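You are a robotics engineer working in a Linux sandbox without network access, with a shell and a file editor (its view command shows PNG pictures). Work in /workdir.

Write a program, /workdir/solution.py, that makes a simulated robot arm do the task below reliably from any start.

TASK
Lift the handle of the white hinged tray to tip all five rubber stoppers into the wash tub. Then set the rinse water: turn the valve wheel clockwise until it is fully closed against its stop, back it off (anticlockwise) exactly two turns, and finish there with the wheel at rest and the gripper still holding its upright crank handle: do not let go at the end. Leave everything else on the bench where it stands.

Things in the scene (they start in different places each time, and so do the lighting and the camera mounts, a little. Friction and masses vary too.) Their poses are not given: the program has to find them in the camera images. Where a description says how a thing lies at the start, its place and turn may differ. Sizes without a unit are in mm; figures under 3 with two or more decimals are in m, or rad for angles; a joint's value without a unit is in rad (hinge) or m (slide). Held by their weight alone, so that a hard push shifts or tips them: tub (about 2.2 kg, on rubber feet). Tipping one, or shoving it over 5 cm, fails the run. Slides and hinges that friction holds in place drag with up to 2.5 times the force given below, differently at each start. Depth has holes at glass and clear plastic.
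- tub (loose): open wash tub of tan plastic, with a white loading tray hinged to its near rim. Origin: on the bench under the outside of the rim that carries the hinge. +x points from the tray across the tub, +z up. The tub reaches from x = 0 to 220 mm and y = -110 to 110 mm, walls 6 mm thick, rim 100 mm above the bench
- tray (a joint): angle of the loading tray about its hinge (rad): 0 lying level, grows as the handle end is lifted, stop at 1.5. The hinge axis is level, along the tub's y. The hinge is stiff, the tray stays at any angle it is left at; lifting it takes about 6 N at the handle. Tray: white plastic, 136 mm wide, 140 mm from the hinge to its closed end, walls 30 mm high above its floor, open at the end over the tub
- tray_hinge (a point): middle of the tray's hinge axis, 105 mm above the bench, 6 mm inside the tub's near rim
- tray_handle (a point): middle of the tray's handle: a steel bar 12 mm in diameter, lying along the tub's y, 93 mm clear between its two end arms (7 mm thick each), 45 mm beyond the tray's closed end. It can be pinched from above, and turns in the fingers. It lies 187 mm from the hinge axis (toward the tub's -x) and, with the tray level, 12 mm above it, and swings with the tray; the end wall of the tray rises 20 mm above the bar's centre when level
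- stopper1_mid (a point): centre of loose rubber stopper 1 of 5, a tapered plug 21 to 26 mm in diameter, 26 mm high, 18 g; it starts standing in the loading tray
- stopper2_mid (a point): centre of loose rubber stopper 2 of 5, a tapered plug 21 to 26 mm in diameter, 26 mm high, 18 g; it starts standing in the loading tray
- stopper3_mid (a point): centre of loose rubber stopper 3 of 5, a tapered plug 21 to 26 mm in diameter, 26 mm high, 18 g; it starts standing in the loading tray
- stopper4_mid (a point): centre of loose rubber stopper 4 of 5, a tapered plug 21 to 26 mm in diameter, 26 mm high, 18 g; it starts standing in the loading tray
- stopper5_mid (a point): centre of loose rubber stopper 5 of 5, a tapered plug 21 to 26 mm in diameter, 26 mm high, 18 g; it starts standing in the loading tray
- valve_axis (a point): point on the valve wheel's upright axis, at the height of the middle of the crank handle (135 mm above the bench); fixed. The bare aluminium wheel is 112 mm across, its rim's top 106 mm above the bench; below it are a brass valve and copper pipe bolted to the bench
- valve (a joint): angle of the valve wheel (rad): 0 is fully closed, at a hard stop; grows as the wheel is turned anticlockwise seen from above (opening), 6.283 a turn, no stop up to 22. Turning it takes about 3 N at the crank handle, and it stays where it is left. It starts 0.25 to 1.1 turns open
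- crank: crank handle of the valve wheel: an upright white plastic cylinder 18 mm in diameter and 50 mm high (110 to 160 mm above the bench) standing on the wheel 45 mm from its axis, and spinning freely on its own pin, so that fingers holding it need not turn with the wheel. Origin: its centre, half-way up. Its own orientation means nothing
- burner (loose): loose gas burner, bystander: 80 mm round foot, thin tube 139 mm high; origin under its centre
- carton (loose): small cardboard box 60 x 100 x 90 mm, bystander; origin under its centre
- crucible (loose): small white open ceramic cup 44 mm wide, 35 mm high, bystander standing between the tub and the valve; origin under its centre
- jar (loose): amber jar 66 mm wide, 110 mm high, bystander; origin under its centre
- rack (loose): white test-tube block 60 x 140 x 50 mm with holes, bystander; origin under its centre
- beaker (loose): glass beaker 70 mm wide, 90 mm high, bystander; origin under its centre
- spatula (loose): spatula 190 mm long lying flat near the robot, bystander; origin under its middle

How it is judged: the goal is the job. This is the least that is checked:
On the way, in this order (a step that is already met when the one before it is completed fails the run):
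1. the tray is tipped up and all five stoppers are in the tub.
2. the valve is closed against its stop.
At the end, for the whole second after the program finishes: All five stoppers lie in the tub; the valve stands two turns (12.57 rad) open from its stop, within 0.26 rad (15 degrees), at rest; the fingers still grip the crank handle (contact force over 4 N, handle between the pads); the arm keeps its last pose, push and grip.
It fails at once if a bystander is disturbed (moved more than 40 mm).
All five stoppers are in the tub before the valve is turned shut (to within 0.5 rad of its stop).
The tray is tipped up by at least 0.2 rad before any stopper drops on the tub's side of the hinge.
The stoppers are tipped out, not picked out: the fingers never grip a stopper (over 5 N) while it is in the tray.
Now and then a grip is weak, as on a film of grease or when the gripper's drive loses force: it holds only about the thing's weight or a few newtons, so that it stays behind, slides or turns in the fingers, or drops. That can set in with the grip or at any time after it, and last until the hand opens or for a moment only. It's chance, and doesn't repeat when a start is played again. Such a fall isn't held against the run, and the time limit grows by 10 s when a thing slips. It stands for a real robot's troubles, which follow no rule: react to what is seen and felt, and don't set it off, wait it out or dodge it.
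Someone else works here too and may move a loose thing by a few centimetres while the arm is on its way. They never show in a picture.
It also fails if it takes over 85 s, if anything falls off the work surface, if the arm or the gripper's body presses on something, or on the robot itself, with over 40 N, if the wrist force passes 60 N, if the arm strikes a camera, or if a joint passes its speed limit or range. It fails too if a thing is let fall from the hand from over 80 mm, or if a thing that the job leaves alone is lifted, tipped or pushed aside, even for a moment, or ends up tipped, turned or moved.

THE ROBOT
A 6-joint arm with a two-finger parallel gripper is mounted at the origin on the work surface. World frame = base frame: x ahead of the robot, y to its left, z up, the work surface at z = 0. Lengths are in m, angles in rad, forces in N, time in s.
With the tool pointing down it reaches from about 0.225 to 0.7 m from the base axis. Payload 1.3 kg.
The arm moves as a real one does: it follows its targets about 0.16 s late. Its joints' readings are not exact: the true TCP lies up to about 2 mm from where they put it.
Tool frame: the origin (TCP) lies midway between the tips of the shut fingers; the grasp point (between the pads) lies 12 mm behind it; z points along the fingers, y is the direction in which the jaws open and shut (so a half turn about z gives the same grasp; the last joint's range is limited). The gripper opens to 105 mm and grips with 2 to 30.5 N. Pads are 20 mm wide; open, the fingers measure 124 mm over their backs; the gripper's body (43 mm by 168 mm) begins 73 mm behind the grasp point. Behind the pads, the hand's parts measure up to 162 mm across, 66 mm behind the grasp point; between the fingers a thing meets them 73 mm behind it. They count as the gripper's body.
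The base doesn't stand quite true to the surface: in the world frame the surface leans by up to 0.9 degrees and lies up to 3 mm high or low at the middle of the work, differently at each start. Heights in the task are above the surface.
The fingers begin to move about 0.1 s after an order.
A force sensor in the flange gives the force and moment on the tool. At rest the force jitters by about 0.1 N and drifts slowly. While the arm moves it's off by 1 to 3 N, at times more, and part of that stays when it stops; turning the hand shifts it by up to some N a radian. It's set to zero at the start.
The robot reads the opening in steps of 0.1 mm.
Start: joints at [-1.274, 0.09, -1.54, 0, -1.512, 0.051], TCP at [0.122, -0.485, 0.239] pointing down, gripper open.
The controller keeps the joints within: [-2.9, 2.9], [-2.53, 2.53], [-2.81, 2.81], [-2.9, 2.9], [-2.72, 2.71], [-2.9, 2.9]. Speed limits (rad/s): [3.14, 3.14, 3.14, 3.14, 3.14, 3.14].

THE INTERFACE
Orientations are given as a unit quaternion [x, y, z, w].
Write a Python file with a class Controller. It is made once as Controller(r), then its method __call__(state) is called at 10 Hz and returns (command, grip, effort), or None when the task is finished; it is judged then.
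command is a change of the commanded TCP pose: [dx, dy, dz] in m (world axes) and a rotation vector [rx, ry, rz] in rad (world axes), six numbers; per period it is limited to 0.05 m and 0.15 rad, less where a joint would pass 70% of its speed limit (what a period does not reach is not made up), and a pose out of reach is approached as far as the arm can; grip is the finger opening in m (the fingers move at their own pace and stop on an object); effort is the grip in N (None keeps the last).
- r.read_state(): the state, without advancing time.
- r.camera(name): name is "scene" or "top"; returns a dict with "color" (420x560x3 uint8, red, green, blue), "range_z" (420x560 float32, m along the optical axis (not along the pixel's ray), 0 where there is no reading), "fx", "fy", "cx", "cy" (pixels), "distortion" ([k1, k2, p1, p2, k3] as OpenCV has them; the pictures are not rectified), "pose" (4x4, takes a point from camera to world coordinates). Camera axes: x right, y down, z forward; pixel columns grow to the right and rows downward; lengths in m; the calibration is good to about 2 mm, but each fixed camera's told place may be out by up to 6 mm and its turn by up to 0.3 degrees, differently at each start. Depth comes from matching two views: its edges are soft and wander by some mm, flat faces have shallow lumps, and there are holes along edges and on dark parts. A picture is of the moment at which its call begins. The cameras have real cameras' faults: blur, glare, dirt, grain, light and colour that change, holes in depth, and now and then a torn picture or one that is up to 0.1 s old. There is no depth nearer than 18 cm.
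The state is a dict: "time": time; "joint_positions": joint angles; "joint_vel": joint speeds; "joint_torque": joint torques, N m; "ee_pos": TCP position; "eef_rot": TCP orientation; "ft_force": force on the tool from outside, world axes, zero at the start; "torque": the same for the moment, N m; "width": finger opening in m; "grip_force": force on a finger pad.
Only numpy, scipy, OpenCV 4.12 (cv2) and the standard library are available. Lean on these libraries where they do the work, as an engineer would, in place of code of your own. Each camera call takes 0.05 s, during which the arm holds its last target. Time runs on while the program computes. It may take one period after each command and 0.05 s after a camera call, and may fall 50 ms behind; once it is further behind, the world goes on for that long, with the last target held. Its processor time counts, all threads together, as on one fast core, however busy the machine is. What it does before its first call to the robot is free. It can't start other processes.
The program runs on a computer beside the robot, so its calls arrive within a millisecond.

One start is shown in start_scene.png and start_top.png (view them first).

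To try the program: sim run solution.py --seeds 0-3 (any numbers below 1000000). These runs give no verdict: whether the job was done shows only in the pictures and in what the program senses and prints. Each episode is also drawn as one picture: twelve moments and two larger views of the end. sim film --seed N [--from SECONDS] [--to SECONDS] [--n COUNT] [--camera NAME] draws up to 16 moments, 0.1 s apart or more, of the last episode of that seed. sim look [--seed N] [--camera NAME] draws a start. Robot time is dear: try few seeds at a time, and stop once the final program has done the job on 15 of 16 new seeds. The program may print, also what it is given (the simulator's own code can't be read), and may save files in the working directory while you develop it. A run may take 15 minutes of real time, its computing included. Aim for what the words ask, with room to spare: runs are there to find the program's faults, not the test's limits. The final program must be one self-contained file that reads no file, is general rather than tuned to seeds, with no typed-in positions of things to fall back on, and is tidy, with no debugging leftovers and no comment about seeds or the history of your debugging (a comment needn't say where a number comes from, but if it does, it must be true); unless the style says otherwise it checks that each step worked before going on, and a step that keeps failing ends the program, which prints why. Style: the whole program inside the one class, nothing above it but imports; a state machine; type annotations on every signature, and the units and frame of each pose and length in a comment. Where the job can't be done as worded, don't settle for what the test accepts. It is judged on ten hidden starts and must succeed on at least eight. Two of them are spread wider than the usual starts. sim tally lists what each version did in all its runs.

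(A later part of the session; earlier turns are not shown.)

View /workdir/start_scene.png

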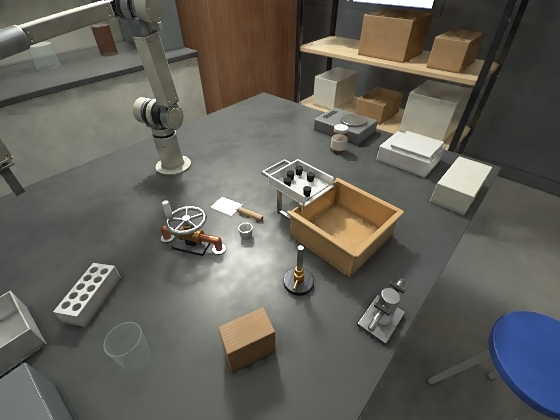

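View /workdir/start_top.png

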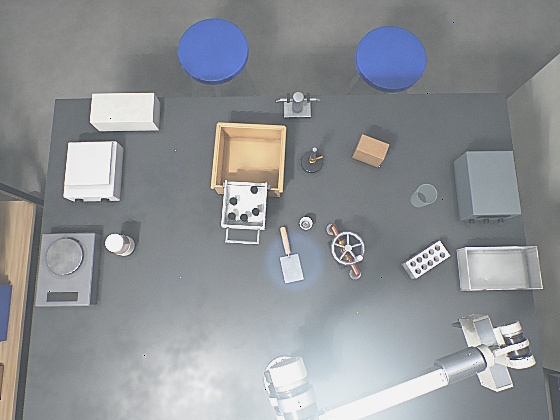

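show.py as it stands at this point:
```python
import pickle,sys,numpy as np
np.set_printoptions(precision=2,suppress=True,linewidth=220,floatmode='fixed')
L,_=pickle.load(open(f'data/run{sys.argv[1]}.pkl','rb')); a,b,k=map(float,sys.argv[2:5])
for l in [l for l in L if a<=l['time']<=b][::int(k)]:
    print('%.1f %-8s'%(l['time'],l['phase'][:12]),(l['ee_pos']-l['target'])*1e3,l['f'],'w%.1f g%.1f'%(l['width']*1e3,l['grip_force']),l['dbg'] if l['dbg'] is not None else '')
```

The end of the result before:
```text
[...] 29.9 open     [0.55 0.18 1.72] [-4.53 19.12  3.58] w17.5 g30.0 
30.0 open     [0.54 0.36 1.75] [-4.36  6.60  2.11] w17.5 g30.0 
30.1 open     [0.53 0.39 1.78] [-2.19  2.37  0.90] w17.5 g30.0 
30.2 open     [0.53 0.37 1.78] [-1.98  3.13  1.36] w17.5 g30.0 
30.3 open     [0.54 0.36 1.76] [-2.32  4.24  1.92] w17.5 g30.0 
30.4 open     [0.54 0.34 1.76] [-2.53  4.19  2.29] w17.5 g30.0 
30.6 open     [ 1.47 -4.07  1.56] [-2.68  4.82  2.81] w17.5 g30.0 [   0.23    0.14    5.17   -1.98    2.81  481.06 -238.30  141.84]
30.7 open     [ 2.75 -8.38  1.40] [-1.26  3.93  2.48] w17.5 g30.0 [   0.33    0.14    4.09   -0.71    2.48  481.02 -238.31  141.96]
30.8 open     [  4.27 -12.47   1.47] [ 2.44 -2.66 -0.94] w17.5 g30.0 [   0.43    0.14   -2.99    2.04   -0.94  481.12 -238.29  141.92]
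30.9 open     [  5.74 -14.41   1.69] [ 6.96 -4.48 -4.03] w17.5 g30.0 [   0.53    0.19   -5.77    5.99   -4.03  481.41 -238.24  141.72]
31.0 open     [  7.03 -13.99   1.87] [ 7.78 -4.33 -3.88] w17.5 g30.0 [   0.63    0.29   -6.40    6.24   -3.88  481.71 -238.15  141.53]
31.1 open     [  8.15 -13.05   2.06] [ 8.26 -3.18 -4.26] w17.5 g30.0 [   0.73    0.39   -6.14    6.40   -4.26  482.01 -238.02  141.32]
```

```bash
cd /workdir; python3 show.py 0 31 90 3 | cut -c1-190; sim film --seed 0 --from 7.5 --to 15 --n 16
```

View /workdir/pics/film_10_0.png

```text
31.1 open     [  8.15 -13.05   2.06] [ 8.26 -3.18 -4.26] w17.5 g30.0 [   0.73    0.39   -6.14    6.40   -4.26  482.01 -238.02  141.32]
31.4 open     [ 11.05 -10.08   2.55] [ 7.82 -1.03 -2.82] w17.5 g30.0 [   1.03    0.70   -5.86    5.29   -2.82  482.77 -237.50  140.78]
31.7 open     [13.24 -6.47  2.78] [ 8.16  0.96 -1.96] w17.5 g30.0 [   1.33    1.01   -6.39    5.17   -1.96  483.20 -236.95  140.51]
32.0 open     [14.29 -2.40  2.95] [ 6.70  2.64 -1.42] w17.5 g30.0 [   1.63    1.31   -5.80    4.26   -1.42  483.45 -236.29  140.31]
32.3 open     [14.59  2.42  3.02] [ 6.58  1.55 -1.09] w17.5 g30.0 [   1.93    1.60   -6.63    1.32   -1.09  483.46 -236.17  140.23]
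32.6 open     [13.49  6.90  2.95] [5.06 4.83 1.08] w17.5 g30.0 [   2.23    1.90   -6.34    2.97    1.08  483.36 -235.79  140.30]
32.9 open     [11.15 10.68  2.55] [1.20 8.68 2.87] w17.5 g30.0 [   2.53    2.19   -6.02    6.41    2.87  483.00 -235.20  140.71]
33.2 open     [ 7.80 13.11  1.85] [-0.87 10.91  5.07] w17.5 g30.0 [   2.83    2.49   -8.19    7.34    5.07  482.19 -234.44  141.42]
33.5 open     [ 3.41 14.10  1.29] [-1.33  8.38  2.18] w17.5 g30.0 [   3.13    2.81   -7.50    4.02    2.18  481.42 -234.07  142.06]
33.8 open     [-1.85 14.95  1.55] [ 0.18  6.78 -0.70] w17.5 g30.0 [   3.43    3.10   -6.77    0.12   -0.70  481.66 -234.12  141.88]
34.1 open     [-6.43 13.25  1.25] [-3.96  5.34  2.61] w17.5 g30.0 [   3.73    3.41   -6.22    2.42    2.61  481.34 -234.18  142.20]
34.4 open     [-10.13  10.54   0.95] [-5.00  3.16  1.71] w17.5 g30.0 [   4.03    3.71   -5.37    2.51    1.71  480.90 -234.40  142.55]
34.7 open     [-12.93   7.08   0.75] [-7.49  2.66  1.78] w17.5 g30.0 [   4.33    4.01   -7.45    2.82    1.78  480.54 -234.75  142.79]
35.0 open     [-14.71   2.92   0.77] [-6.54  0.26 -0.66] w17.5 g30.0 [   4.63    4.30   -6.10    2.38   -0.66  480.34 -235.10  142.79]
35.3 open     [-15.65  -1.90   0.82] [-6.17 -0.82  0.36] w17.5 g30.0 [   4.93    4.59   -6.02    1.58    0.36  480.34 -235.14  142.74]
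35.6 open     [-15.18  -6.63   0.89] [-5.39 -3.31 -0.88] w17.5 g30.0 [   5.23    4.87   -5.84    2.43   -0.88  480.36 -235.41  142.68]
35.9 open     [-13.34 -11.02   1.24] [-4.72 -5.11 -2.70] w17.5 g30.0 [   5.53    5.15   -6.46    2.64   -2.70  480.50 -235.79  142.32]
36.2 open     [-10.14 -14.34   1.73] [-0.87 -7.66 -4.37] w17.5 g30.0 [   5.83    5.44   -5.79    5.16   -4.37  480.90 -236.31  141.82]
36.5 open     [ -6.29 -16.14   2.58] [ 3.72 -9.26 -5.48] w17.5 g30.0 [   6.13    5.75   -6.09    7.97   -5.48  481.76 -236.93  140.96]
36.8 open     [ -1.20 -16.98   2.57] [-4.29 -5.22  2.91] w17.5 g30.0 [   6.43    6.05   -6.03   -3.00    2.91  482.00 -237.07  140.75]
37.1 open     [  3.75 -16.64   2.54] [ 3.20 -6.12 -1.00] w17.5 g30.0 [   6.73    6.35   -6.34    2.77   -1.00  482.17 -237.06  140.81]
37.4 open     [  7.81 -14.07   2.65] [ 6.23 -4.27 -1.13] w17.5 g30.0 [   7.03    6.67   -6.33    4.13   -1.13  482.67 -236.91  140.68]
37.7 open     [ 11.02 -10.73   2.84] [ 5.69 -3.22 -0.90] w17.5 g30.0 [   7.33    6.99   -6.15    2.23   -0.90  483.03 -236.67  140.46]
38.0 open     [13.23 -6.82  2.98] [ 7.70 -0.58 -1.51] w17.5 g30.0 [   7.63    7.30   -6.87    3.54   -1.51  483.29 -236.31  140.29]
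38.3 open     [14.31 -2.52  3.15] [ 6.68  1.16 -1.15] w17.5 g30.0 [   7.93    7.61   -6.21    2.73   -1.15  483.45 -235.87  140.11]
38.6 open     [14.59  2.43  3.18] [ 5.98  1.07 -0.36] w17.5 g30.0 [   8.23    7.90   -6.03    0.77   -0.36  483.44 -235.91  140.07]
38.9 open     [13.45  7.00  3.07] [4.99 5.11 1.52] w17.5 g30.0 [   8.53    8.20   -6.41    3.16    1.52  483.36 -235.60  140.18]
39.2 open     [11.12 10.68  2.68] [1.73 8.92 3.37] w17.5 g30.0 [   8.83    8.49   -6.69    6.19    3.37  482.94 -234.91  140.57]
39.5 open     [ 7.78 13.01  1.94] [-2.91 10.61  5.88] w17.5 g30.0 [   9.13    8.79   -6.88    8.67    5.88  482.03 -234.11  141.33]
39.8 open     [ 3.33 14.02  1.39] [-0.62  6.15  2.71] w17.5 g30.0 [   9.43    9.11   -5.68    2.51    2.71  481.28 -233.75  141.97]
40.1 open     [-1.84 14.85  1.67] [-0.75  6.63 -0.65] w17.5 g30.0 [   9.73    9.40   -6.60    0.92   -0.65  481.39 -233.78  141.75]
40.4 open     [-6.49 13.12  1.39] [-4.11  5.79  2.40] w17.5 g30.0 [  10.03    9.71   -6.73    2.33    2.40  481.06 -233.84  142.06]
40.7 open     [-10.28  10.29   1.09] [-5.97  3.09  2.48] w17.5 g30.0 [  10.33   10.01   -5.90    3.25    2.48  480.68 -234.05  142.40]
41.0 open     [-13.04   6.75   0.91] [-7.12  0.61  1.04] w17.5 g30.0 [  10.63   10.31   -5.91    4.03    1.04  480.29 -234.45  142.63]
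41.3 open     [-14.73   2.54   0.88] [-6.22  0.35  0.81] w17.5 g30.0 [  10.93   10.60   -5.89    2.05    0.81  480.05 -234.88  142.68]
41.6 open     [-15.66  -2.42   0.96] [-6.23  0.31  0.45] w17.5 g30.0 [  11.23   10.89   -6.23    0.37    0.45  480.06 -234.86  142.60]
41.9 open     [-15.10  -7.26   1.12] [-6.05 -3.95 -1.18] w17.5 g30.0 [  11.53   11.17   -6.64    2.87   -1.18  480.09 -235.10  142.45]
42.2 open     [-13.16 -11.46   1.48] [-3.19 -6.60 -3.00] w17.5 g30.0 [  11.83   11.45   -5.77    4.56   -3.00  480.31 -235.66  142.08]
42.5 open     [ -9.87 -14.57   2.02] [-0.46 -8.69 -4.59] w17.5 g30.0 [  12.13   11.74   -6.28    6.10   -4.59  480.82 -236.32  141.53]
42.8 open     [ -6.02 -16.20   2.77] [ 4.37 -9.25 -5.41] w17.5 g30.0 [  12.43   12.05   -5.91    8.43   -5.41  481.76 -236.97  140.76]
43.1 open     [ -1.57 -12.58   2.95] [-4.22 -4.64  3.90] w17.5 g30.0 [  12.73   12.35   -5.39   -3.15    3.90  481.97 -237.09  140.61]
43.4 open     [-0.61 -6.09  3.03] [-1.63 -4.27  1.86] w17.5 g30.0 
43.7 done     [-0.59 -5.94  3.03] [-2.15 -4.58  1.92] w17.5 g30.0 
picture: /workdir/pics/part_0_0.png
```

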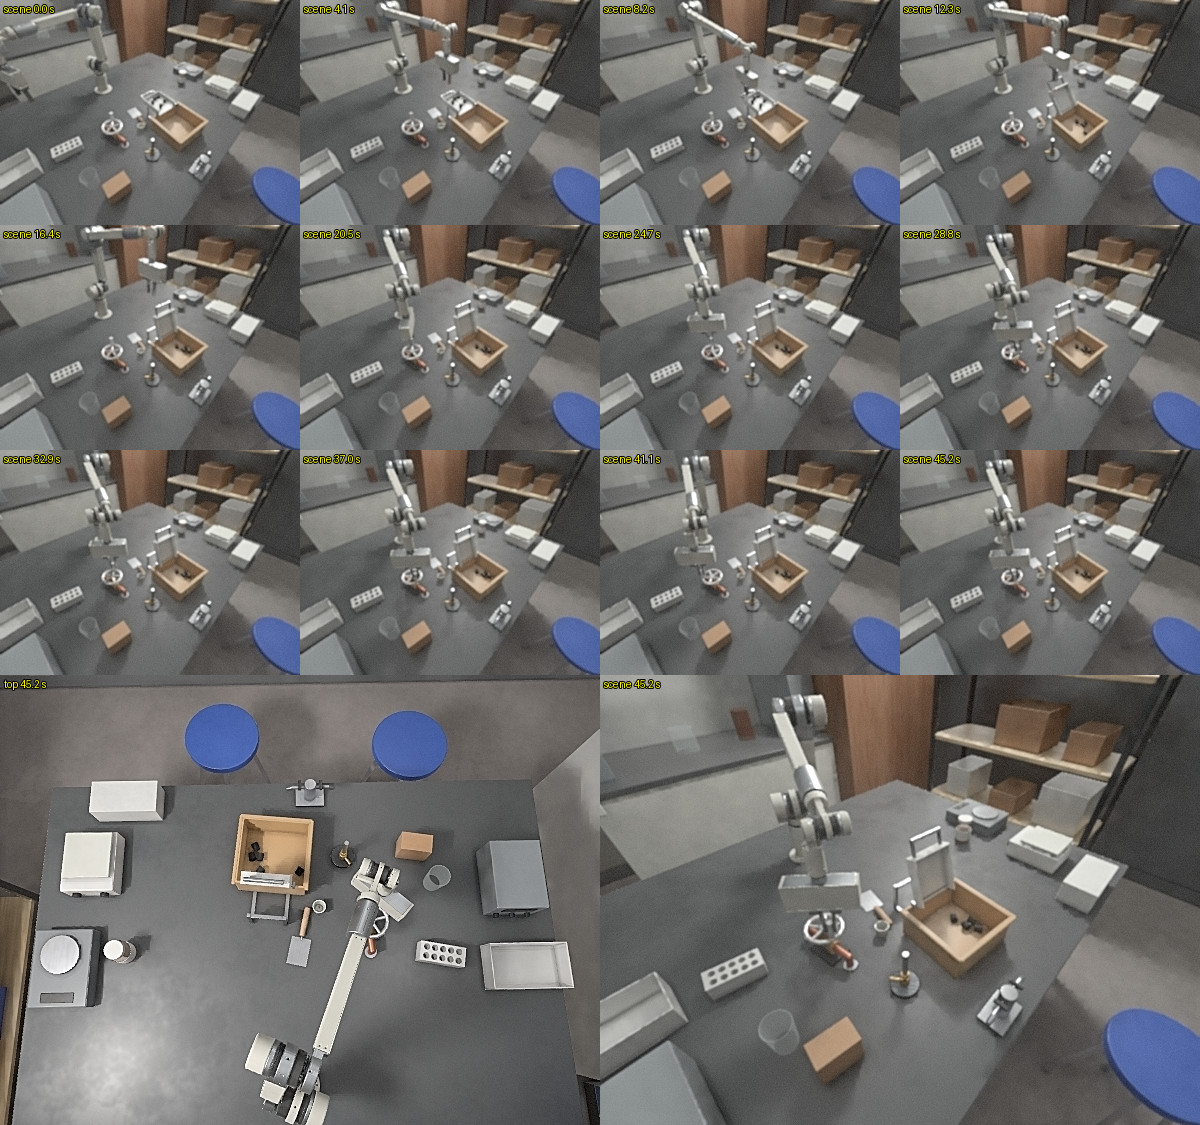

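View /workdir/pics/part_0_0.png

```bash
cd /workdir; cat > a1.py <<'E'
import pickle,numpy as np,cv2
from scipy.spatial.transform import Rotation as R
from scipy.optimize import least_squares
np.set_printoptions(precision=1,suppress=True,linewidth=200)
L,S=pickle.load(open('data/run0.pkl','rb'))
H=lambda l:(l['ee_pos']-R.from_quat(l['eef_rot']).apply([0,0,.012]))*1e3
P=np.array([H(l) for l in L if l['phase'] in('close','open')])
f=least_squares(lambda c:np.hypot(*(P[:,:2]-c[:2]).T)-c[2],[480,-230,45]); print(f.x,f.fun[::3],P[::3,2])
print(np.degrees([ (R.from_quat(l['eef_rot']).apply([0,0,1]))[:2] for l in L if l['phase'] in('close','open')][::8]).T)
P=np.array([H(l) for l in L if l['phase']=='tip']); ux=np.array([np.cos(-.116),np.sin(-.116)]); x=(P[:,:2]-P[0,:2])@ux-187; z=P[:,2]-P[0,2]+12
print(np.hypot(x,z)[::2],np.degrees(np.arctan2(z,-x))[::2]-3.7)
cv2.imwrite('pics/z.png',np.vstack([np.hstack([cv2.resize(S[i][3]['color'][80:330,110:410,::-1],None,fx=2.5,fy=2.5,interpolation=cv2.INTER_CUBIC) for i in r]) for r in((10,11),(13,15))]))
E
python3 a1.py
```

View /workdir/pics/z.png

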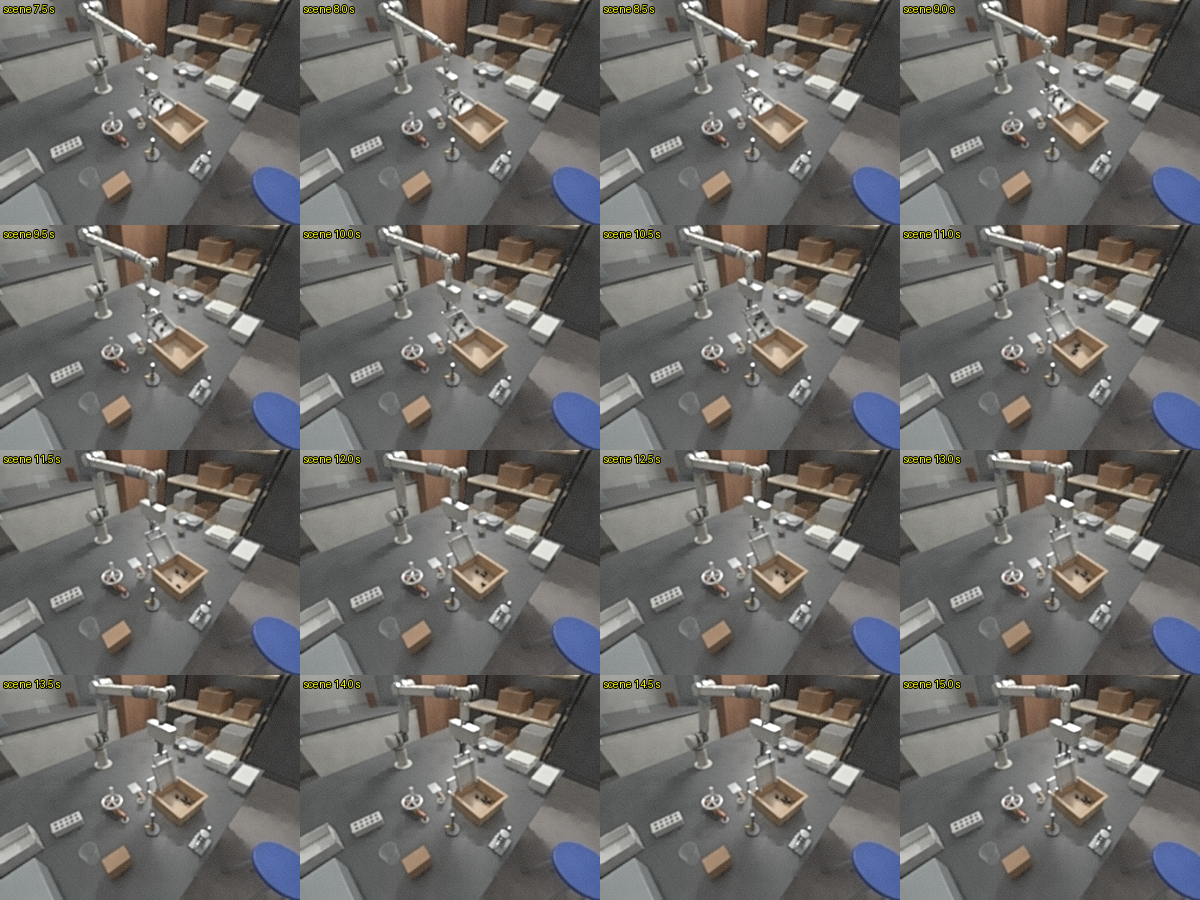

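```text
[ 481.5 -236.5   44.9] [ 0.1  0.2  0.1  0.   0.   0.   0.  -0.  -0.   0.   0.1  0.1  0.   0.   0.1  0.1  0.1  0.1  0.1  0.1  0.1 -0.1 -0.1 -0.1 -0.1 -0.  -0.1 -0.1 -0.1 -0.   0.1  0.  -0.  -0.  -0.1  0.  -0.  -0.  -0.
 -0.1  0.1  0.  -0.  -0.1 -0.1 -0.1 -0.  -0.  -0.1 -0.1 -0.   0.1  0.  -0.  -0.1 -0.1  0.  -0.  -0.  -0.  -0.1  0.1  0.1  0.1] [143.6 143.7 143.7 143.7 143.7 143.7 143.7 143.7 143.7 143.7 143.7 143.7 143.6 143.6 143.6 143.5 143.5 143.4 143.4 143.4 143.4 143.6 143.7 143.7 143.8 143.8 143.7 143.7 143.5 143.5 143.4 143.3 143.2
 143.1 143.1 143.1 143.1 143.1 143.2 143.3 143.4 143.4 143.6 143.7 143.7 143.8 143.8 143.7 143.6 143.5 143.5 143.4 143.3 143.2 143.1 143.1 143.1 143.1 143.1 143.2 143.3 143.4 143.4 143.4]
[[-0.2 -0.1 -0.1 -0.2 -0.2 -0.2 -0.1 -0.   0.4  0.5  0.4  0.  -0.2 -0.3 -0.1  0.2  0.4  0.5  0.3  0.2 -0.2 -0.3 -0.   0.1]
 [ 0.4  0.3  0.4  0.4  0.4  0.6  0.7  0.6  0.2  0.4  0.5  0.7  0.6  0.5  0.3  0.1  0.2  0.3  0.5  0.6  0.6  0.5  0.2  0.1]]
[187.4 187.5 189.1 189.2 189.2 188.5 187.8 187.6 187.9 188.7 189.7 189.9 190.1 190.3 190.4 190.6 190.8 191.  191.2 191.4 191.7 191.9 192.2 192.4 192.7 192.9 193.2 193.5 193.7 194.  194.2 194.5 194.7
 194.7 194.7] [-0.   0.   1.3  3.2  5.9  9.  11.7 14.3 16.8 19.3 22.1 24.7 26.9 29.1 31.4 33.7 36.  38.3 40.6 42.8 45.1 47.4 49.6 51.9 54.2 56.4 58.7 60.9 63.2 65.4 67.7 69.9 72.1 72.7 72.7]
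```

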